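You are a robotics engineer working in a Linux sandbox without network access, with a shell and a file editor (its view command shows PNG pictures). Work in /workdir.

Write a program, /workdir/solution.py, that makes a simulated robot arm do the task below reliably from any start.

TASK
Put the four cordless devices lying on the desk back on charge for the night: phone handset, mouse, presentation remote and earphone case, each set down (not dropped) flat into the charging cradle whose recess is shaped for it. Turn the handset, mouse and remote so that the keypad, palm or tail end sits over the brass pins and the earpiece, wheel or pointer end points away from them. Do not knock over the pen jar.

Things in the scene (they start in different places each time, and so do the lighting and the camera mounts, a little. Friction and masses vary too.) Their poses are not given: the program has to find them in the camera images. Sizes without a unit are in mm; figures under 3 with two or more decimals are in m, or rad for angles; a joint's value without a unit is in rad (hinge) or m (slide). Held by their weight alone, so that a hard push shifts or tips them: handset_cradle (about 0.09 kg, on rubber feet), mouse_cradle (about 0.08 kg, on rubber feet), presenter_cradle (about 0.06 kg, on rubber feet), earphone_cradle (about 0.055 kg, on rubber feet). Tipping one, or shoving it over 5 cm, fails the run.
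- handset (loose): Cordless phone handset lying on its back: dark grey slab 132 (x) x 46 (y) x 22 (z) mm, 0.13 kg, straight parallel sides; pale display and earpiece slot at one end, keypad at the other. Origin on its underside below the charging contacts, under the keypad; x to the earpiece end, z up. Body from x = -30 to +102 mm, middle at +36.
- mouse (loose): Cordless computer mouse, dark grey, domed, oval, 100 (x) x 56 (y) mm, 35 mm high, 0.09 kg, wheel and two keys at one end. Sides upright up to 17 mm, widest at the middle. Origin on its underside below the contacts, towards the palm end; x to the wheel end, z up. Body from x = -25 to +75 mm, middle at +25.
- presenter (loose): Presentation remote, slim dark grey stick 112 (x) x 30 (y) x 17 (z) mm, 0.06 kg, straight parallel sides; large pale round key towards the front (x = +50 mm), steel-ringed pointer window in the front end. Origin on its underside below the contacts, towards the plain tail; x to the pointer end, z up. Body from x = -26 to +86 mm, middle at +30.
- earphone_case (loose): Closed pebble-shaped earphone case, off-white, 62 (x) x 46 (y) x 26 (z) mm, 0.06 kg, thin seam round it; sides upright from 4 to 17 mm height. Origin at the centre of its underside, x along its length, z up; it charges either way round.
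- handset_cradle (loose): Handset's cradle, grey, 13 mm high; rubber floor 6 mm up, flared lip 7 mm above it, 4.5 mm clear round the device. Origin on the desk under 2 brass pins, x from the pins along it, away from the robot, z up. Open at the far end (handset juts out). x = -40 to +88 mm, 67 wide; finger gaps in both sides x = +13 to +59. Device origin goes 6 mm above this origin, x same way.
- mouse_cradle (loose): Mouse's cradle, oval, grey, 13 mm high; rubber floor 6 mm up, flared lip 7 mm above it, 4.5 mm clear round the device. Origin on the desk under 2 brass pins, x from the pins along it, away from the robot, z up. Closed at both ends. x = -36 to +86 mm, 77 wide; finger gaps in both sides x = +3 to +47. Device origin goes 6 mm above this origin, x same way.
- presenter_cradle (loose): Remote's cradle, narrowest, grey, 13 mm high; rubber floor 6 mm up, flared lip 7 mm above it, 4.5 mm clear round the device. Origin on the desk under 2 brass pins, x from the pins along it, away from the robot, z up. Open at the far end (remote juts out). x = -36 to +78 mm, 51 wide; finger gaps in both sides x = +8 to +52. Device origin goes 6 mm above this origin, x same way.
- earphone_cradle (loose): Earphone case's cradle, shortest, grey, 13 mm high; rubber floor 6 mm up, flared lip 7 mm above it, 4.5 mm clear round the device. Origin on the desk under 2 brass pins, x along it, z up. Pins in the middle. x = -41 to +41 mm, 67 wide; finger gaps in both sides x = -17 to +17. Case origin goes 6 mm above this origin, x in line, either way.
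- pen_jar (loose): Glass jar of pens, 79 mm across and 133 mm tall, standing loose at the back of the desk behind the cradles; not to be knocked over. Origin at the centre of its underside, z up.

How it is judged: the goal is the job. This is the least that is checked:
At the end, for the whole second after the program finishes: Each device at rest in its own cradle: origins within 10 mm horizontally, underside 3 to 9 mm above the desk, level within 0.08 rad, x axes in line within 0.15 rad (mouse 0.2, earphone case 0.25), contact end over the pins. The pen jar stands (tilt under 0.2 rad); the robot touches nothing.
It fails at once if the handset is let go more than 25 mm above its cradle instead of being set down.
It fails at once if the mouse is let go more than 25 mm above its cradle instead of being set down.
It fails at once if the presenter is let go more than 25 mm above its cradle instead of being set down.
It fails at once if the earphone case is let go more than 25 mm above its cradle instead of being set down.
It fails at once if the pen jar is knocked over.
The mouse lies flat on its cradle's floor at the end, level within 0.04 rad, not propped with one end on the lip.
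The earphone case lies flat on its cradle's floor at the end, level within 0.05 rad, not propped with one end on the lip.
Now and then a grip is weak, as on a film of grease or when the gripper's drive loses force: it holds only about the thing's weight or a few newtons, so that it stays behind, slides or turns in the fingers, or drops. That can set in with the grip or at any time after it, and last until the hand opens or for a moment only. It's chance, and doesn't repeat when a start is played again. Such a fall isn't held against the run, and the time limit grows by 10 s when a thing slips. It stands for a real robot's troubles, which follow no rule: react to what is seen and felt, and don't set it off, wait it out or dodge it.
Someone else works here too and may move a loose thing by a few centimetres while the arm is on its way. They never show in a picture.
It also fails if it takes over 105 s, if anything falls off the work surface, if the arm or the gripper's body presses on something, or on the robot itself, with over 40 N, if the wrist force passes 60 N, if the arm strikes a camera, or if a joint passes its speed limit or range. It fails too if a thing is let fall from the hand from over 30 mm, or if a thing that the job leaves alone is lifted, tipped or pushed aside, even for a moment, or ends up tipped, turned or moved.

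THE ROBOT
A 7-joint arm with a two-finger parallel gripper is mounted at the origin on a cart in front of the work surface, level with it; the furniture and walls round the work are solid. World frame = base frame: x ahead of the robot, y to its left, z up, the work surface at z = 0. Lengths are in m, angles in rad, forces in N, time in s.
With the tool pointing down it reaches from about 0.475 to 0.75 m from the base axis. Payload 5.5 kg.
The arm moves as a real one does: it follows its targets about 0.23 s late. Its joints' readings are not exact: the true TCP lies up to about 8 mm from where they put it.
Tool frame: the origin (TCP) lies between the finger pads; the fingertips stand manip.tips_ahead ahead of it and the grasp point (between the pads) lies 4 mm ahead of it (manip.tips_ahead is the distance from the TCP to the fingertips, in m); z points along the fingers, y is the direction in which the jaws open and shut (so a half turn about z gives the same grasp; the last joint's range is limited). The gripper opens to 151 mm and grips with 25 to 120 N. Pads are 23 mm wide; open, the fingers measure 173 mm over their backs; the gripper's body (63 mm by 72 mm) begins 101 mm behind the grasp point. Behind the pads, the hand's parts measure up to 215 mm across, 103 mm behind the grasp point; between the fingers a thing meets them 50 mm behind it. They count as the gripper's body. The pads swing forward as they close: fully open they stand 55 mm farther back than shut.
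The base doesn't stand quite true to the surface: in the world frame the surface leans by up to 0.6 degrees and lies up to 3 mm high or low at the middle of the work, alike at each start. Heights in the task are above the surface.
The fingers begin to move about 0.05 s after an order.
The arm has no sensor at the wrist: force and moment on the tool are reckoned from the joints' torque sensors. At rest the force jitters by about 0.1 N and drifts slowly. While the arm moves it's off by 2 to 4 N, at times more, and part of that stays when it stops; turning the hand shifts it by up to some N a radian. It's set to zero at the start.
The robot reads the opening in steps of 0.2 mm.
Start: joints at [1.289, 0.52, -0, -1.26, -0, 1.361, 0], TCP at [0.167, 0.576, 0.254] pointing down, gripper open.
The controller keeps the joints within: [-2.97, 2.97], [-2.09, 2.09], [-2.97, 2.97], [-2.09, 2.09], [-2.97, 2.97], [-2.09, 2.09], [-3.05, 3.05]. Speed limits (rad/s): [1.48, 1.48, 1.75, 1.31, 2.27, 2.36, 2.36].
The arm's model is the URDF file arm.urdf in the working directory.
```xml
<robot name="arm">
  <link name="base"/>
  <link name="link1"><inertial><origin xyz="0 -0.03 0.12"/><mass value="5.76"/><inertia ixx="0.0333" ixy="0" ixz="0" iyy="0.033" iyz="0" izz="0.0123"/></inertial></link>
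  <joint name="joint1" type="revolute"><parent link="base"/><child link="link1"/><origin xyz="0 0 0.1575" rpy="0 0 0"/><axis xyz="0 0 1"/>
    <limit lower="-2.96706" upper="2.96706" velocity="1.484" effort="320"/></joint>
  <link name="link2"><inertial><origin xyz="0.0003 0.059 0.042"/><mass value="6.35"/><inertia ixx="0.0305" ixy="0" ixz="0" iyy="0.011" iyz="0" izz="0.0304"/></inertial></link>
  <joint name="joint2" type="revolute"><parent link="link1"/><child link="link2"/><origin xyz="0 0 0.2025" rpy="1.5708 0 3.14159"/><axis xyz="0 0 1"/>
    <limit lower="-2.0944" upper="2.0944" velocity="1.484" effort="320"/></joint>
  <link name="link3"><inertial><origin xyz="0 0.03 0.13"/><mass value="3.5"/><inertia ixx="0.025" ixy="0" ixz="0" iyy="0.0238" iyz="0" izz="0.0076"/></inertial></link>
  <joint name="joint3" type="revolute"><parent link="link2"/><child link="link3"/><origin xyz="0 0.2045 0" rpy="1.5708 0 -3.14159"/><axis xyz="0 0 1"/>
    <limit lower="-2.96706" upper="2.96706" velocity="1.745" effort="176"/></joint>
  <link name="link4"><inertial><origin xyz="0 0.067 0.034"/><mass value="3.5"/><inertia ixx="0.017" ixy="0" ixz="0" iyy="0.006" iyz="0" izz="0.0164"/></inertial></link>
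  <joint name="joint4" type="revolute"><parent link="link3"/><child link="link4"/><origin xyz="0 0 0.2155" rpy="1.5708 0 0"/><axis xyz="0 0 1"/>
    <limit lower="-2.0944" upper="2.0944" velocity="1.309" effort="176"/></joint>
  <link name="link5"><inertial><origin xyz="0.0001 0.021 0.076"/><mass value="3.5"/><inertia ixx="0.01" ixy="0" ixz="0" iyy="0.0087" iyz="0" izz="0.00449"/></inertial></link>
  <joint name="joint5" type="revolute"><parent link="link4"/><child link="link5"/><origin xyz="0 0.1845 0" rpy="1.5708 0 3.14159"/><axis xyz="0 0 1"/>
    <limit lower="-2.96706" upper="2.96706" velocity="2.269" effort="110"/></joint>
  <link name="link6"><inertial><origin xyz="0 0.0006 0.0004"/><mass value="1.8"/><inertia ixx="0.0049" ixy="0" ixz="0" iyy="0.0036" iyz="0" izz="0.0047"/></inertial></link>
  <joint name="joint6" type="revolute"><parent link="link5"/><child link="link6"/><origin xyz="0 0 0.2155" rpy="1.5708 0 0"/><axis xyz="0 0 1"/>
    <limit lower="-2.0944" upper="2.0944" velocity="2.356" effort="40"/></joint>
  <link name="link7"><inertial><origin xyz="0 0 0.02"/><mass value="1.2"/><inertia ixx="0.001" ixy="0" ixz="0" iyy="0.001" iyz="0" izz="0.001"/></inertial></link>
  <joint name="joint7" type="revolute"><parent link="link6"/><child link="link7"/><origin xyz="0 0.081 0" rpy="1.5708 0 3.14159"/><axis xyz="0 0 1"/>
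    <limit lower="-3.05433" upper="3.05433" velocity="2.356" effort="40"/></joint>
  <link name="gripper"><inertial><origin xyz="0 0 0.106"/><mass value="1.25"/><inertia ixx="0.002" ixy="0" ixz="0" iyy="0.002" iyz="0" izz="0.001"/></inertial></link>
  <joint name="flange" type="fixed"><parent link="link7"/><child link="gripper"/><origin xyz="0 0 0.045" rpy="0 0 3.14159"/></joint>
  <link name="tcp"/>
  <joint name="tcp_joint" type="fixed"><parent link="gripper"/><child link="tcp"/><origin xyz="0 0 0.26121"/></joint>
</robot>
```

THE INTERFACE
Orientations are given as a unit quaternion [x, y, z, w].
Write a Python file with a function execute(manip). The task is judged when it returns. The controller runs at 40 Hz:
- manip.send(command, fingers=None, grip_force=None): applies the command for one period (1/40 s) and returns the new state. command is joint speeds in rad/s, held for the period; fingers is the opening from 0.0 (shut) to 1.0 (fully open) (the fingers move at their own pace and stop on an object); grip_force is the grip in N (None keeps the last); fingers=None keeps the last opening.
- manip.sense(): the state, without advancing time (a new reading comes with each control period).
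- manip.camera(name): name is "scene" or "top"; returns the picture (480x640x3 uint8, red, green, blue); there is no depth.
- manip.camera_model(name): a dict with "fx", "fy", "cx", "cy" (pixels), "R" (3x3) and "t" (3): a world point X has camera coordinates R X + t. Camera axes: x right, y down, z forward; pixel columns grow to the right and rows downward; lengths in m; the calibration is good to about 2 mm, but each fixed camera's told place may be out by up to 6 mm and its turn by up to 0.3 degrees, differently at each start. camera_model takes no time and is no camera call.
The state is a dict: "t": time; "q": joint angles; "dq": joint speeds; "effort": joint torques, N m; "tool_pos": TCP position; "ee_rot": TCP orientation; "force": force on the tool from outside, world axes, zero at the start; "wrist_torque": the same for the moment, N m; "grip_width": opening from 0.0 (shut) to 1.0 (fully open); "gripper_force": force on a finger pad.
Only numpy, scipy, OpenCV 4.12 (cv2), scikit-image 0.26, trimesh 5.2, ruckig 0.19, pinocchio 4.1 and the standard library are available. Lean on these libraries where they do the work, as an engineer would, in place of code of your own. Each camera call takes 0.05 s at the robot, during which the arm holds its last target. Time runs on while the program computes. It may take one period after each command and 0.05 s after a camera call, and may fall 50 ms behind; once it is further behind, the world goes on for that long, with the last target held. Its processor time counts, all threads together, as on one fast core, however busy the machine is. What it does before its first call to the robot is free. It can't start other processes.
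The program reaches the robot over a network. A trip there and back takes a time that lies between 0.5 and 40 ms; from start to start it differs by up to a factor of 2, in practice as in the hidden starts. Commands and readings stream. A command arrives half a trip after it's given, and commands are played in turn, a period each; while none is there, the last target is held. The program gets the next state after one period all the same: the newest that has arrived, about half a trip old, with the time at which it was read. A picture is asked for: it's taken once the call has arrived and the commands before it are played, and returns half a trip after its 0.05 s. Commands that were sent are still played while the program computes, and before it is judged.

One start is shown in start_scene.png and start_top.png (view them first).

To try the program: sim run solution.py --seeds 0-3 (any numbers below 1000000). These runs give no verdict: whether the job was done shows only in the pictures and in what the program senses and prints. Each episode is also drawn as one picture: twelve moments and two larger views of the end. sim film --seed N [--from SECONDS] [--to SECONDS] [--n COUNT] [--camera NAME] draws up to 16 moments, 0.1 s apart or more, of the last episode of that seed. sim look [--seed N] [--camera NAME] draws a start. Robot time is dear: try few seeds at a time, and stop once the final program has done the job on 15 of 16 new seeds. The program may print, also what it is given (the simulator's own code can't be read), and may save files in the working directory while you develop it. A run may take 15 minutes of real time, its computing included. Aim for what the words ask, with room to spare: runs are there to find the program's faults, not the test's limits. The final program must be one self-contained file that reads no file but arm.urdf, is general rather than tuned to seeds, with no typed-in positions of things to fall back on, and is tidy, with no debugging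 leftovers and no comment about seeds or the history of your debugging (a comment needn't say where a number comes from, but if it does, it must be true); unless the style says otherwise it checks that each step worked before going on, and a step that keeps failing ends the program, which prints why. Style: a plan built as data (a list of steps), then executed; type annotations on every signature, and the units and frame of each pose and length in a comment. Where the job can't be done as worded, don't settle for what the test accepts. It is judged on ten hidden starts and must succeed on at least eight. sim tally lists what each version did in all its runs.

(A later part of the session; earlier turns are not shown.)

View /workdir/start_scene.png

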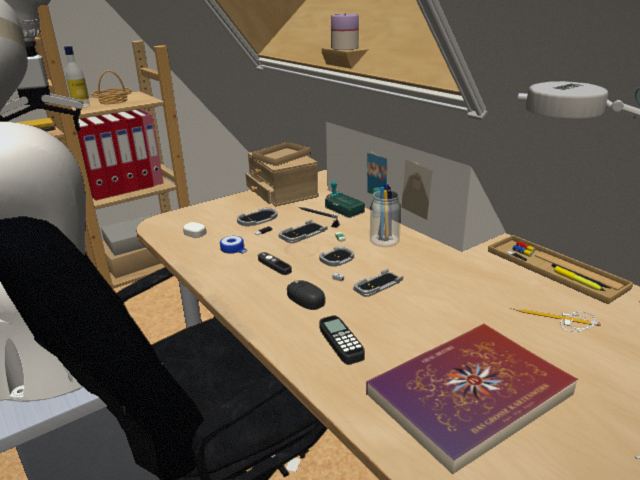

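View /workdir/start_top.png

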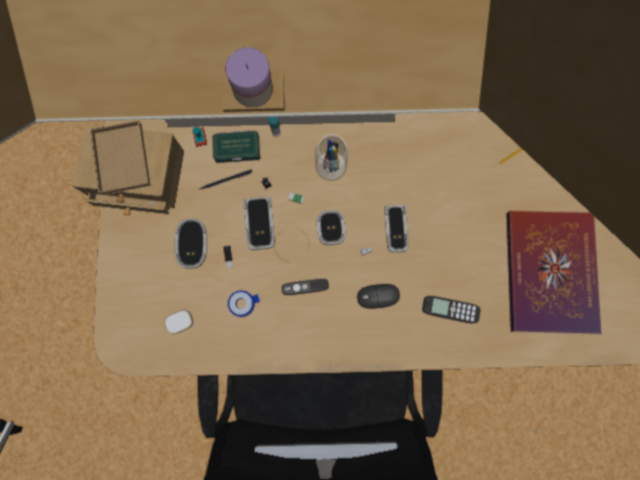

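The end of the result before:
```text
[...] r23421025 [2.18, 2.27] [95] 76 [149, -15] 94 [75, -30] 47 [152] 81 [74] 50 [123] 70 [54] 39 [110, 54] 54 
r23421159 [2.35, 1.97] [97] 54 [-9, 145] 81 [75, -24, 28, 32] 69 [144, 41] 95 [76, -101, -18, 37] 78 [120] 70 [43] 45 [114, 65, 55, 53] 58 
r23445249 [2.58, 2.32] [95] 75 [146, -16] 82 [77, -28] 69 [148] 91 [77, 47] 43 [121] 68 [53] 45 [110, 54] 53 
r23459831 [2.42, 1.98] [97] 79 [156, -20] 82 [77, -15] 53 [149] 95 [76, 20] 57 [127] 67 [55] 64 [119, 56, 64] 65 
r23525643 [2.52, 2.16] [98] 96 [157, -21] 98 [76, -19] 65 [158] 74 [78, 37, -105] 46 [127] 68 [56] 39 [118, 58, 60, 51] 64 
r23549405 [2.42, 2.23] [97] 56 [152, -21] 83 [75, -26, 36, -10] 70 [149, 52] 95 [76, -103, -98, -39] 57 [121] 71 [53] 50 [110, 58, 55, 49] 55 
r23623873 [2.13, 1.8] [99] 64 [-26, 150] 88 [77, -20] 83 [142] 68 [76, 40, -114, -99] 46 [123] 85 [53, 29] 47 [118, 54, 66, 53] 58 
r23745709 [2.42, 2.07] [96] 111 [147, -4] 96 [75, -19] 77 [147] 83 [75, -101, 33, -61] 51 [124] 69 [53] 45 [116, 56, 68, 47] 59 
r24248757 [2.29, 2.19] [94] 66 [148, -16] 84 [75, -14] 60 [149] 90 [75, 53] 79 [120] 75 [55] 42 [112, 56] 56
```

```bash
cd /workdir; sed -n '1,/^# -* arm/p' solution.py
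```

```bash
cd /workdir; sed -n '/^class Job/,/    def grasp/p' solution.py; python3 -m pyflakes solution.py 2>&1 | head
```

```text
"""Put four cordless devices back into their charging cradles.

Everything is located by fitting its silhouette against the desk in the two cameras. Touching the
desk while a camera watches the fingertips ties the arm to what the cameras see.

Frames (lengths in m, angles in rad):
  base  the arm's own frame, as its joint readings put it.
  desk  the base frame as the aligned cameras see it, with the desk top at z = 0.
  body  origin under the middle of a device, x to its front end, z up. A cradle's body frame lies
        on the desk, under that of the device seated in it.
  hand  origin at the TCP, y along the jaws' travel, z from the fingertips to the wrist.
"""
from __future__ import annotations

from collections import Counter, deque
from dataclasses import dataclass
from functools import cached_property
from typing import Any, Callable, Sequence

import cv2
import numpy as np
import pinocchio as pin
from ruckig import InputParameter, Ruckig, Synchronization, Trajectory
from scipy.ndimage import gaussian_filter1d, map_coordinates
from skimage.measure import points_in_poly

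Array = np.ndarray
Pose = pin.SE3
cv2.setNumThreads(1)

# ------------------------------------------------------------------ shapes

FLOOR = 0.006  # m, cradle floor above the desk
LIP = 0.013  # m, top of the cradle's lip above the desk
RIM = 0.0105  # m, from a seated device's side to the outside of its cradle


@dataclass(frozen=True)
class Kind:
    """A device and its cradle. Lengths in m, in the body frame."""

    name: str
    length: float
    width: float
    height: float
    corner: tuple[float, float, float]  # superelliptic corners: x radius, y radius, power
    layers: tuple[tuple[float, float, float, float], ...]  # z, x inset, y inset, x shift
    cradle_end: float  # x of the cradle's far end
    gap: float  # half the length of the cradle's finger gaps
    marks: tuple[tuple[float, float, float], ...]  # pale patches on top: x, length, width
    busy_x: float  # x of the keys or wheel that tell its ends apart; 0 if they are alike


KINDS = (
    Kind("handset", 0.132, 0.046, 0.022, (.018, .009, 1.8),
         ((0, .001, .001, 0), (.003, 0, 0, 0), (.018, 0, 0, 0), (.022, .003, .003, 0)),
         0.052, 0.023, ((.030, .034, .030), (-.027, .050, .030)), -0.031),
    Kind("mouse", 0.100, 0.056, 0.035, (.050, .027, 2.6),
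         ((0, .002, .002, 0), (.003, 0, 0, 0), (.017, 0, 0, 0), (.026, .005, .0026, -.0024),
          (.032, .018, .009, -.0055)),
         0.061, 0.022, (), 0.031),
    Kind("presenter", 0.112, 0.030, 0.017, (.018, .0075, 1.8),
         ((0, .001, .001, 0), (.003, 0, 0, 0), (.013, 0, 0, 0), (.017, .003, .003, 0)),
         0.048, 0.022, ((.020, .013, .013),), 0.026),
    Kind("earphone case", 0.062, 0.046, 0.026, (.031, .022, 3.1),
         ((0, .003, .0025, 0), (.004, 0, 0, 0), (.017, 0, 0, 0), (.023, .0024, .0024, 0),
          (.026, .009, .009, 0)),
         0.0415, 0.017, ((0, .062, .046),), 0.0),
)


def outline(kind: Kind, grow_x: float, grow_y: float, z: float = 0.0, shift: float = 0.0) -> Array:
    """The device's outline, grown and shifted along x, at height z (n x 3, m, body frame)."""
    radius_x, radius_y, power = kind.corner
    angle = np.linspace(1e-4, np.pi / 2 - 1e-4, 11)
    unit = np.c_[np.cos(angle), np.sin(angle)] ** (2 / power)
    normal = unit ** (power - 1) / [radius_x, radius_y]
    normal /= np.linalg.norm(normal, axis=1, keepdims=True)
    quarter = ([kind.length / 2, kind.width / 2] + (unit - 1) * [radius_x, radius_y]
               + normal * [grow_x, grow_y])
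    half = np.vstack([quarter, quarter[::-1] * [-1, 1]])
    return np.c_[np.vstack([half, -half]) + [shift, 0], np.full(2 * len(half), z)]


def device_parts(kind: Kind) -> list[Array]:
    """The device as one convex cloud of points (m, body frame)."""
    return [np.vstack([outline(kind, -dx, -dy, z, shift) for z, dx, dy, shift in kind.layers])]


def cradle_outline(kind: Kind, grow: float, start: float, end: float) -> Array:
    """The grown outline, cut to start <= x <= end (n x 2, m, body frame)."""
    window = np.float32([[start, -1], [end, -1], [end, 1], [start, 1]])
    whole = np.float32(outline(kind, grow, grow)[:, :2])
    return cv2.intersectConvexConvex(whole * 1000, window * 1000)[1].reshape(-1, 2) / 1000


def prism(base: Array, low: float, high: float) -> Array:
    """Corners of an upright prism between two heights (m, the frame of its base)."""
    return np.vstack([np.c_[base, np.full(len(base), z)] for z in (low, high)])


def box(length: float, y_from: float, y_to: float) -> Array:
    """Corners of a rectangle centred on x = 0 (4 x 2, m, any frame)."""
    return np.array([[-length / 2, y_from], [length / 2, y_from],
                     [length / 2, y_to], [-length / 2, y_to]])


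def cradle_parts(kind: Kind) -> list[Array]:
    """The cradle as convex parts: its slab and its lip each side of the gaps (m, body frame)."""
    slab = cradle_outline(kind, RIM, -1, kind.cradle_end)
    near = cradle_outline(kind, RIM, -1, -kind.gap - 0.002)
    far = cradle_outline(kind, RIM, kind.gap + 0.002, kind.cradle_end)
    ends = [far]
    if kind.cradle_end < kind.length / 2:
        sides = far[far[:, 1] > 0], far[far[:, 1] < 0]
        ends = [np.vstack([s, s - [0, np.sign(s[0, 1]) * 0.004]]) for s in sides]
    return [prism(slab, 0.0014, FLOOR)] + [prism(p, FLOOR, LIP - 0.0006) for p in (near, *ends)]


def planar(x: float, y: float, z: float, yaw: float) -> Pose:
    """A level pose (m, rad, desk frame)."""
    return Pose(pin.rpy.rpyToMatrix(0, 0, yaw), np.array([x, y, z], float))


def wrap(angle: float) -> float:
    """An angle (rad) brought into -pi..pi."""
    return (angle + np.pi) % (2 * np.pi) - np.pi


def raised(pose: Pose, height: float) -> Pose:
    """A pose moved up by `height` (m, its parent frame)."""
    return Pose(pose.rotation, pose.translation + [0, 0, height])


def yaw_of(pose: Pose) -> float:
    """Heading of a pose's x axis (rad, the pose's parent frame)."""
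    return float(np.arctan2(pose.rotation[1, 0], pose.rotation[0, 0]))


def nudge(step: Array) -> Pose:
    """A small motion as a pose: shift (m) and rotation vector (rad), in the frame it acts in."""
    return Pose(pin.exp3(step[3:]), step[:3].copy())


def apply(pose: Pose, points: Array) -> Array:
    """Points (n x 3, m) carried from a pose's own frame to its parent frame."""
    return points @ pose.rotation.T + pose.translation


# ------------------------------------------------------------------ vision

AREA = ((0.34, 0.80), (-0.50, 0.54))  # m, desk frame: the x and y ranges that are searched
CELL = 0.003  # m, side of a cell of the desk map
MAP_HEIGHT = 0.013  # m above the desk, the plane that the desk map shows true
LINEAR = np.linspace(0, 1, 256, dtype=np.float32) ** 2.2  # pixel value to linear light
EDGE_NOISE = 0.6  # pixels


@dataclass
class Camera:
    matrix: Array  # 3 x 3 intrinsics, pixels
    pose: Pose  # m, the desk frame in the camera frame
    blueness: float | None = None  # blue-to-red ratio of white things over that of the desk
    clutter: Array | None = None  # image mask of other things, whose edges would mislead

    def project(self, points: Array) -> Array:
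        """Pixels (n x 2) of points (n x 3, m, desk frame)."""
        rays = apply(self.pose, points) @ self.matrix.T
        return rays[:, :2] / rays[:, 2:]

    def slopes(self, points: Array, normals: Array) -> Array:
        """Image motion along each normal per motion of its point (pixels/m, desk frame)."""
        rays = apply(self.pose, points) @ self.matrix.T
        along = np.sum(normals * rays[:, :2], axis=1) / rays[:, 2]
        return np.c_[normals, -along] / rays[:, 2:] @ self.matrix @ self.pose.rotation


class View:
    """One picture. `wood` is near 1 on the tinted desk and near 0 on grey, black or white."""

    def __init__(self, camera: Camera, picture: Array) -> None:
        self.camera = camera
        desk = np.mgrid[0.42:0.74:0.02, -0.36:0.40:0.02, 0:1].reshape(3, -1).T  # m, desk frame
        u, v = np.clip(camera.project(desk), 0, [639, 479]).astype(int).T
        red, green, blue = cv2.split(cv2.LUT(picture, LINEAR))
        red, green, blue = (c / np.percentile(c[v, u], 60) for c in (red, green, blue))
        if camera.blueness is None:
            area = np.mgrid[0.40:0.60:0.003, -0.40:0.46:0.003, 0:1].reshape(3, -1).T
            r, b = self.sample(red, area), self.sample(blue, area)
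            white = (r > 0.75) & (b > 1.55)
            ratio = np.percentile(b[white] / r[white], 25) if white.any() else 2.4
            camera.blueness = float(np.clip(ratio, 1.75, 2.6))
        self.wood = np.clip((camera.blueness * red - blue) / (camera.blueness - 1), -0.3, 1.4)
        self.light = np.sqrt(green)  # 1 on the desk

    @cached_property
    def detail(self) -> Array:
        """The picture's fine pattern of light and dark."""
        return self.light - cv2.GaussianBlur(self.light, (0, 0), 1.5)

    def note_clutter(self, bodies: Sequence[Array]) -> None:
        """Mark all that is neither desk nor one of some convex parts (m, desk frame) as clutter."""
        mask = np.uint8(self.wood < 0.5)
        for cloud in bodies:
            hull = cv2.convexHull(np.int32(self.camera.project(cloud).round()))
            cv2.fillConvexPoly(mask, hull, 0)
            cv2.polylines(mask, [hull], True, 0, 4)
        self.camera.clutter = cv2.dilate(mask, np.ones((3, 3), np.uint8))

    def sample(self, image: Array, points: Array) -> Array:
        """An image's values at points (n x 3, m, desk frame)."""
        return map_coordinates(image, self.camera.project(points).T[::-1], order=1, mode="nearest")


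@dataclass
class Edges:
    """Where a body's predicted silhouette meets the desk in one view."""

    points: Array  # n x 3, m, desk frame
    slopes: Array  # n x 3, pixels/m, desk frame
    gaps: Array  # n, pixels from the predicted edge outwards to the seen one
    absent: int  # silhouette points with bare desk where the body should be

    def rows(self, frame: Pose) -> Array:
        """Change of each predicted edge per nudge of `frame` (n x 6, pixels per m or rad)."""
        arm = self.points - frame.translation
        return np.c_[self.slopes @ frame.rotation, np.cross(arm, self.slopes) @ frame.rotation]

    def weights(self, spread: float) -> Array:
        """Robust weights (1/pixel^2) for gaps of about `spread` pixels."""
        return 1 / (1 + (self.gaps / spread) ** 2) ** 2 / EDGE_NOISE ** 2


def silhouette(camera: Camera, parts: Sequence[Array],
               screens: Sequence[Array]) -> tuple[Array, Array]:
    """Rim points (m, desk frame) and image normals of convex parts, where no screen overlaps."""
    hulls = []
    for cloud in (*parts, *screens):
        pixels = camera.project(cloud)
        order = cv2.convexHull(np.float32(pixels), returnPoints=False).ravel()
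        order = np.r_[order, order[0]]
        sides = np.diff(pixels[order], axis=0)
        lengths = np.linalg.norm(sides, axis=1) + 1e-9
        hulls.append((cloud[order], pixels[order], lengths,
                      sides[:, ::-1] * [1, -1] / lengths[:, None]))
    points, normals = [], []
    for i, (corners, _, lengths, outward) in enumerate(hulls[:len(parts)]):
        run = np.r_[0, np.cumsum(lengths)]
        stops = np.arange(0.75, run[-1], 1.5)
        rim = np.stack([np.interp(stops, run, c) for c in corners.T], axis=1)
        normal = outward[np.searchsorted(run, stops) - 1]
        outside = camera.project(rim) + normal
        keep = np.ones(len(rim), bool)
        for j, (_, pixels, _, faces) in enumerate(hulls):
            if j != i:
                distance = (outside @ faces.T - np.sum(pixels[:-1] * faces, axis=1)).max(axis=1)
                keep &= distance > (0.3 if j < len(parts) else 1.5)
        points.append(rim[keep])
        normals.append(normal[keep])
    return np.vstack(points), np.vstack(normals)


def find_edges(view: View, parts: Sequence[Array], reach: float,
               screens: Sequence[Array] = ()) -> Edges:
    """Search `reach` pixels each side of the silhouette of parts (m, desk frame) for its edge."""
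    points, normals = silhouette(view.camera, parts, screens)
    half = 5  # samples from an edge to where its two sides are read
    offsets = np.arange(-2 * reach - half, 2 * reach + half + 0.5) / 2
    lines = view.camera.project(points)[:, None] + offsets[:, None] * normals[:, None]
    profile = map_coordinates(view.wood, [lines[..., 1], lines[..., 0]], order=1, mode="nearest")
    rise = gaussian_filter1d(profile, 1.5, axis=1, order=1)
    score = (rise * np.exp(-0.5 * (offsets / (1.5 * reach)) ** 2))[:, half:-half]
    row, at = np.arange(len(points)), score.argmax(axis=1) + half
    inside, outside = profile[row, at - half], profile[row, at + half]
    before, peak, after = (rise[row, at + k] for k in (-1, 0, 1))
    bend = np.minimum(before - 2 * peak + after, -1e-6)
    shift = 0.5 * (before - after) / bend
    found = (outside > 0.7) & (inside < 0.55) & (outside - inside > 0.35) & (np.abs(shift) < 1)
    if view.camera.clutter is not None:
        found &= map_coordinates(view.camera.clutter, lines[row, at].T[::-1], order=0) == 0
    absent = int(np.sum(profile[:, len(offsets) // 2 - 4] > 0.7))
    return Edges(points[found], view.camera.slopes(points[found], normals[found]),
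                 (offsets[at] + shift / 2)[found], absent)


@dataclass
class Fit:
    pose: Pose  # m, desk frame
    matched: int  # silhouette points within a pixel of a seen edge
    absent: int  # silhouette points with bare desk where the body should be
    information: Array  # 6 x 6, of a nudge of the pose (m, rad, its own frame)

    @property
    def support(self) -> int:
        return self.matched - 2 * self.absent

    @property
    def contradicted(self) -> bool:
        return self.absent > 2 + 0.1 * self.matched

    @property
    def good(self) -> bool:
        return self.matched >= 10 and not self.contradicted


ON_DESK = np.array([0.02, 0.02, 1e-5, 1e-5, 1e-5, 0.3])  # m, rad: spread of a body lying flat
SCHEDULE = ((7, 5.0), (6, 3.0), (4, 2.0), (3, 1.5), (2, 1.0), (2, 1.0))  # pixels: reach, spread


def fit_body(views: Sequence[View], parts: Sequence[Array], guess: Pose, spread: Array,
             screens: Sequence[Array] = ()) -> Fit:
    """Fit a pose (desk frame) to silhouettes; `spread` is the guess's doubt in its own frame."""
    step = np.zeros(6)
    prior = np.diag(spread ** -2.0)
    for reach, scale in SCHEDULE:
        pose = guess * nudge(step)
        seen = [find_edges(v, [apply(pose, p) for p in parts], reach, screens) for v in views]
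        rows = np.vstack([e.rows(pose) for e in seen])
        gaps = np.concatenate([e.gaps for e in seen])
        weighted = rows.T * np.concatenate([e.weights(scale) for e in seen])
        step += np.linalg.solve(weighted @ rows + prior, weighted @ gaps - prior @ step)
    return Fit(guess * nudge(step), int(np.sum(np.abs(gaps) < 1)), sum(e.absent for e in seen),
               weighted @ rows)


def scan(views: Sequence[View], parts: Sequence[Array], guess: Pose,
         shifts: Array, turns: Array) -> Pose:
    """The pose (desk frame) whose silhouette stands out best, among all pairs of a shift and a
    turn of the guess (n x 3 each, m and rotation vectors in rad, its own frame)."""
    scores = np.zeros((len(turns), len(shifts)))
    for view in views:
        moves = (view.camera.project(apply(guess, shifts))
                 - view.camera.project(guess.translation[None]))
        for score, turn in zip(scores, turns):
            pose = guess * nudge(np.r_[0, 0, 0, turn])
            points, normals = silhouette(view.camera, [apply(pose, p) for p in parts], ())
            rim = view.camera.project(points[::2]) + moves[:, None]
            inside, outside = (
                cv2.remap(view.wood, np.float32(rim + side * normals[::2]), None, cv2.INTER_LINEAR)
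                for side in (-1.5, 1.5))
            score += np.mean(np.clip(outside - inside, 0, 1) - np.clip(inside, 0, 1), axis=1)
    i, j = np.unravel_index(scores.argmax(), scores.shape)
    return guess * nudge(np.r_[shifts[j], turns[i]])


def grid(x: Sequence[float], y: Sequence[float], z: Sequence[float]) -> Array:
    """All combinations of three lists of coordinates (n x 3)."""
    return np.stack(np.meshgrid(x, y, z), axis=-1).reshape(-1, 3).astype(float)


def follow(views: Sequence[View], parts: Sequence[Array], last: Pose,
           screens: Sequence[Array]) -> Fit:
    """Find a lying body at or within a few centimetres of its last pose (m, desk frame)."""
    fit = fit_body(views, parts, last, np.array([0.003, 0.003, 1e-5, 1e-5, 1e-5, 0.03]), screens)
    if fit.good and np.linalg.norm(fit.pose.translation - last.translation) < 0.003:
        return fit
    span = np.linspace(-0.064, 0.064, 33)
    turns = grid([0], [0], np.linspace(-0.6, 0.6, 11))
    guess = scan(views, parts, last, grid(span, span, [0]), turns)
    return fit_body(views, parts, guess, ON_DESK, screens)


def facing(view: View, kind: Kind, pose: Pose) -> Pose:
    """The device's pose (desk frame), or that pose end for end, whichever its top face shows."""
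    turned = pose * planar(0, 0, 0, np.pi)
    if kind.busy_x == 0:
        return min(pose, turned, key=lambda p: abs(wrap(yaw_of(p) - 0.5)))
    patch = grid(kind.busy_x + np.linspace(-0.01, 0.01, 11), np.linspace(-0.007, 0.007, 7),
                 [0.8 * kind.height])
    return max(pose, turned, key=lambda p: np.abs(view.sample(view.detail, apply(p, patch))).mean())


def top_face(kind: Kind) -> Array:
    """Points spread over the device's top (n x 3, m, body frame)."""
    points = grid(np.arange(-0.06, 0.061, 0.0025), np.arange(-0.025, 0.026, 0.0025),
                  [0.8 * kind.height])
    inset = 0.009 if kind.busy_x else 0.003
    return points[points_in_poly(points[:, :2], outline(kind, -inset, -inset)[:, :2])]


def face_offset(top: View, kind: Kind, face: Array, pose: Pose) -> Array:
    """Shift (m, body frame) from a pose (desk frame) to where the device's top face shows: where
    it looks most like `face` or, for a plain white device, where it is brightest."""
    span = np.linspace(-0.012, 0.012, 25)
    shifts = grid(span, span, [0])
    points = apply(pose, (shifts[:, None] + top_face(kind)).reshape(-1, 3))
    if kind.busy_x == 0:
        return shifts[top.sample(top.light, points).reshape(len(shifts), -1).sum(axis=1).argmax()]
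    seen = top.sample(top.detail, points).reshape(len(shifts), -1)
    return shifts[cv2.matchTemplate(seen, face[None], cv2.TM_CCOEFF_NORMED).argmax()]


def align_cameras(views: Sequence[View], bodies: Sequence[tuple[list[Array], Pose]]) -> None:
    """Correct the cameras' poses so that they agree on bodies lying on the desk (desk frame)."""
    pivot = planar(np.mean(AREA[0]), np.mean(AREA[1]), 0, 0)
    camera_spread = np.array([0.006] * 3 + [0.007] * 3)  # m, rad, about the pivot
    prior = np.diag(np.r_[np.tile(camera_spread, len(views)),
                          np.tile(ON_DESK, len(bodies))] ** -2.0)
    told = [v.camera.pose.copy() for v in views]
    steps = np.zeros((len(views) + len(bodies), 6))
    for reach, scale in ((10, 8.0), (8, 6.0), *SCHEDULE):
        normal, pull = prior.copy(), -prior @ steps.ravel()
        for j, (parts, guess) in enumerate(bodies, len(views)):
            pose = guess * nudge(steps[j])
            for i, view in enumerate(views):
                edges = find_edges(view, [apply(pose, p) for p in parts], reach)
                rows = np.c_[edges.rows(pivot), edges.rows(pose)]
                weighted = rows.T * edges.weights(scale)
                index = np.r_[6 * i:6 * i + 6, 6 * j:6 * j + 6]
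                normal[np.ix_(index, index)] += weighted @ rows
                pull[index] += weighted @ edges.gaps
        steps += np.linalg.solve(normal, pull).reshape(-1, 6)
        for view, pose, step in zip(views, told, steps):
            view.camera.pose = pose * pivot * nudge(step) * pivot.inverse()


class DeskMap:
    """The top view laid out on the desk: each cell's share of desk, dark and pale."""

    def __init__(self, view: View) -> None:
        (x0, x1), (y0, y1) = AREA
        self.cells = np.stack(np.meshgrid(np.arange(x0, x1, CELL), np.arange(y0, y1, CELL),
                                          MAP_HEIGHT), axis=-1)[:, :, 0]  # m, desk frame
        wood, light = (view.sample(image, self.cells.reshape(-1, 3)).reshape(self.cells.shape[:2])
                       for image in (view.wood, view.light))
        desk = np.clip((wood - 0.3) / 0.3, 0, 1)
        pale = np.clip((light - 0.35) / 0.3, 0, 1)
        self.shares = np.float32(np.dstack([desk, (1 - desk) * (1 - pale), (1 - desk) * pale]))

    def is_desk(self, points: Array) -> Array:
        """Whether bare desk shows at each point (n x 3, m, desk frame)."""
        index = (points[:, [1, 0]] - self.cells[0, 0, [1, 0]]).T / CELL
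        return map_coordinates(self.shares[..., 0], index, order=1, mode="nearest") > 0.6

    def search(self, pattern: Array, yaws: Array, slack: float) -> list[Pose]:
        """Up to four separate poses (m, desk frame) where a pattern of weights scores within
        `slack` of its best."""
        middle = len(pattern) // 2
        turns = (cv2.getRotationMatrix2D((middle, middle), -np.degrees(yaw), 1) for yaw in yaws)
        scores = np.stack([
            cv2.matchTemplate(self.shares, cv2.warpAffine(pattern, turn, pattern.shape[:2]),
                              cv2.TM_CCORR) for turn in turns])
        best = scores.max(axis=0)
        least, poses = max(best.max() - slack, 0), []
        while len(poses) < 4 and best.max() > least:
            column, row = cv2.minMaxLoc(best)[3]
            x, y, _ = self.cells[row + middle, column + middle]
            poses.append(planar(x, y, 0, yaws[scores[:, row, column].argmax()]))
            cv2.circle(best, (column, row), round(0.04 / CELL), 0, -1)
        return poses


def paint(kind: Kind, polygon: Array) -> Array:
    """A polygon (m, body frame) as a mask of map cells centred on the body."""
    middle = int((kind.length / 2 + RIM + 0.012) / CELL)
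    mask = np.zeros((2 * middle + 1,) * 2, np.uint8)
    corners = np.round((polygon[:, :2] / CELL + middle) * 16).astype(np.int32)
    return cv2.fillPoly(mask, [corners], 1, shift=4).astype(np.float32)


def pattern_of(desk: Array, dark: Array, pale: Array) -> Array:
    """Weights that score 1 where each of three masks covers only its own class."""
    masks = [m / max(m.sum(), 1e-6) for m in (desk, dark, pale)]
    return np.float32(np.dstack(masks) / sum(m.any() for m in masks))


def device_pattern(kind: Kind) -> Array:
    """How the device shows on the desk map: a dark body with pale marks, and desk round it."""
    body = paint(kind, outline(kind, -0.003, -0.003))
    ring = paint(kind, outline(kind, 0.008, 0.008)) - paint(kind, outline(kind, 0.002, 0.002))
    pale = np.zeros_like(body)
    for x, length, width in kind.marks:
        pale = np.maximum(pale, body * paint(kind, box(length, -width / 2, width / 2) + [x, 0]))
    return pattern_of(ring, body - pale, pale)


def cradle_pattern(kind: Kind) -> Array:
    """How the cradle shows on the desk map: a dark floor, a pale rim, and desk round it."""
    floor, inner, outer, near, far = (
        paint(kind, cradle_outline(kind, grow, -1, kind.cradle_end + beyond))
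        for grow, beyond in ((0.001, -0.003), (0.004, 0), (RIM - 0.001, 0),
                             (RIM + 0.002, 0.003), (RIM + 0.008, 0.009)))
    return pattern_of(far - near, floor, outer - inner)


# ------------------------------------------------------------------ arm
```

```text
class Job:
    """The actions that a plan is made of. Each checks its result and raises StepFailed if bad."""

    def __init__(self, manip: Any) -> None:
        self.items = [Item(kind) for kind in KINDS]
        self.manip = manip
        self.arm = Arm(manip)
        self.cameras: dict[str, Camera] = {}
        for name in ("top", "scene"):
            m = manip.camera_model(name)
            matrix = np.array([[m["fx"], 0, m["cx"]], [0, m["fy"], m["cy"]], [0, 0, 1]])
            self.cameras[name] = Camera(matrix, Pose(np.array(m["R"]), np.array(m["t"])))
        self.map: DeskMap
        self.first_scene: View

    # -- looking

    def look(self, *names: str) -> list[View]:
        """Let the arm come to rest and take a picture with each named camera."""
        self.arm.settle()
        return [View(self.cameras[name], self.manip.camera(name)) for name in names]

    def surroundings(self, item: Item | None) -> list[Array]:
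        """The parts of all cradles and of all devices but this one (m, desk frame)."""
        parts = [part for other in self.items for part in other.cradle_screens()]
        return parts + [part for other in self.items if other is not item
                        for part in other.device_at(other.device)]

    def search(self, top: View, parts: Sequence[Array], pattern: Array, yaws: Array) -> Pose:
        """Find a body that lies free anywhere on the desk map (m, desk frame)."""
        poses = self.map.search(pattern, yaws, 0.15)
        fits = [fit_body([top], parts, pose, ON_DESK) for pose in poses]
        return max(fits, key=lambda fit: fit.support).pose

    def follow_cradle(self, views: Sequence[View], item: Item, device: Pose) -> None:
        """Update the cradle's pose; the device at its pose (desk frame) may hide part of it."""
        fit = follow(views, item.cradle_parts, item.cradle,
                     self.arm.screens() + item.device_at(device))
        if not fit.good:
            raise StepFailed(f"lost sight of the cradle of the {item.kind.name}")
        item.cradle = fit.pose

    def lies_in_cradle(self, views: Sequence[View], item: Item) -> bool:
        """Whether the device shows flat in the middle of its recess."""
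        self.follow_cradle(views, item, item.seat)
        fit = fit_body(views, item.device_parts, item.seat,
                       np.array([0.005, 0.005, 1e-5, 1e-5, 1e-5, 0.08]),
                       self.arm.screens() + item.cradle_screens())
        off = item.seat.actInv(fit.pose)
        return (fit.matched >= 5 and not fit.contradicted
                and np.abs(off.translation).max() < SEAT_TOLERANCE and abs(yaw_of(off)) < 0.14)

    def on_charge(self, top: View, scene: View, item: Item) -> bool:
        """Whether the device was set down in its cradle and both cameras still show it there."""
        if not (self.lies_in_cradle((top, scene), item) and item.set_down):
            return False
        offset = face_offset(top, item.kind, item.face, item.seat)
        return bool(np.abs(offset).max() < SEAT_TOLERANCE)

    def check_hold(self, item: Item) -> None:
        """The device must still be between the jaws."""
        if not self.arm.holding:
            item.grip = None
            raise StepFailed(f"the {item.kind.name} is not in the hand")

    def measure_grip(self, view: View, item: Item) -> None:
        """See where the device sits between the fingers."""
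        self.check_hold(item)
        parts, hand = item.device_parts, self.arm.hand
        screens = self.arm.screens() + self.surroundings(item)
        firm = fit_body([view], parts, hand * item.grip, HELD_FIRMLY, screens)
        guess = firm.pose
        if firm.contradicted:
            span = np.linspace(-0.024, 0.024, 13)
            guess = scan([view], parts, hand * item.grip, grid(span, [0], span - 0.012),
                         grid([0], np.linspace(-1.2, 1.2, 21), [0]))
        slipped = fit_body([view], parts, guess, SLIPPED, screens)
        fit = slipped if slipped.good and slipped.support > firm.support + 5 else firm
        if fit.contradicted:
            raise StepFailed(f"cannot tell how the {item.kind.name} sits in the hand")
        if fit.good:
            item.grip = hand.actInv(fit.pose)

    def learn_contact(self, contact: Array, screens: Sequence[Array]) -> bool:
        """Learn from fingertips that met the desk at joint angles `contact` (rad); true if the
        camera saw them there. Screens are in m, desk frame."""
        arm = self.arm
        view, = self.look("scene")
        touching = arm.corrected(contact)
        error = -lowest(arm.fingers(touching, arm.width, 0.01))
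        origin = planar(*raised(arm.hand, error + TIP_INSET).translation, 0)
        upright = Pose(arm.hand.rotation, np.zeros(3))
        covers = [apply(origin, p) + upright.rotation[:, 2] * 0.034
                  for p in arm.fingers(upright, arm.width, 0.03)]
        doubt = max(0.003, 2 * arm.height_doubt())
        fit = fit_body([view], arm.fingers(upright, arm.width, 0.034), origin,
                       np.array([doubt, doubt, 1e-5, 1e-5, 1e-5, 1e-5]), [*covers, *screens])
        covariance = np.diag([1.0, 1.0, 0.0003 ** 2])
        shift = np.array([0, 0, error])
        if fit.good:
            covariance[:2, :2] = (np.linalg.inv(fit.information[:2, :2] + np.eye(2))
                                  + 0.0005 ** 2 * np.eye(2))
            shift[:2] = (fit.pose.translation - origin.translation)[:2]
        arm.learn(contact, touching.translation + shift, covariance)
        return fit.good

    # -- moving

    def at_height(self, hand: Pose, height: float) -> Pose:
        """A hand pose moved to put its or its load's lowest point at a height (m, desk frame)."""
        parts = self.arm.fingers(hand, self.arm.width, 0.01)
        for item in self.items:
            if item.grip is not None:
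                parts += item.device_at(hand * item.grip)
        return raised(hand, height - lowest(parts))

    def rise(self) -> None:
        """Go straight up to the travel height, if below it."""
        goal = self.at_height(self.arm.goal, TRAVEL_HEIGHT)
        if goal.translation[2] > self.arm.goal.translation[2] + 0.003:
            self.arm.move(goal)

    def travel(self, hand: Pose) -> None:
        """Go to the travel height above a hand pose (m, desk frame)."""
        self.rise()
        self.arm.move(self.at_height(hand, TRAVEL_HEIGHT))

    def park(self) -> None:
        """Move out of the cameras' way."""
        self.rise()
        self.arm.move(from_polar(PARKED))

    def let_go(self, item: Item) -> None:
        """Open the fingers and draw them clear of the device."""
        item.device, item.grip = self.arm.hand * item.grip, None
        self.arm.set_fingers(item.kind.width + 2 * JAW_MARGIN)
        if self.arm.width < item.kind.width + JAW_MARGIN:
            raise StepFailed("the fingers do not open")
        self.rise()

    # -- choosing

    def free_spot(self, near: Array) -> Pose:
        """A hand pose (m, desk frame) over bare desk in plain view, close to a point (m)."""
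        cells = self.map.cells.reshape(-1, 3)
        room, backdrop = (cv2.distanceTransform(np.uint8(bare > 0.6), cv2.DIST_L2, 3)
                          for bare in (self.map.shares[..., 0], self.first_scene.wood))
        usable = ((room.ravel() * CELL > 0.032) & (self.first_scene.sample(backdrop, cells) > 9)
                  & (np.hypot(cells[:, 0], cells[:, 1]) > 0.54) & (cells[:, 0] < near[0] + 0.02)
                  & (cells[:, 1] < near[1] + 0.07))
        if not usable.any():
            raise StepFailed("there is no bare desk to touch")
        x, y, _ = cells[usable][np.linalg.norm(cells[usable] - near, axis=1).argmin()]
        return planar(x, y, 0, 0) * nudge(np.array([0, 0, 0, 0, -LEAN, 0]))

    def grasp(self, item: Item) -> tuple[Pose, bool]:
```

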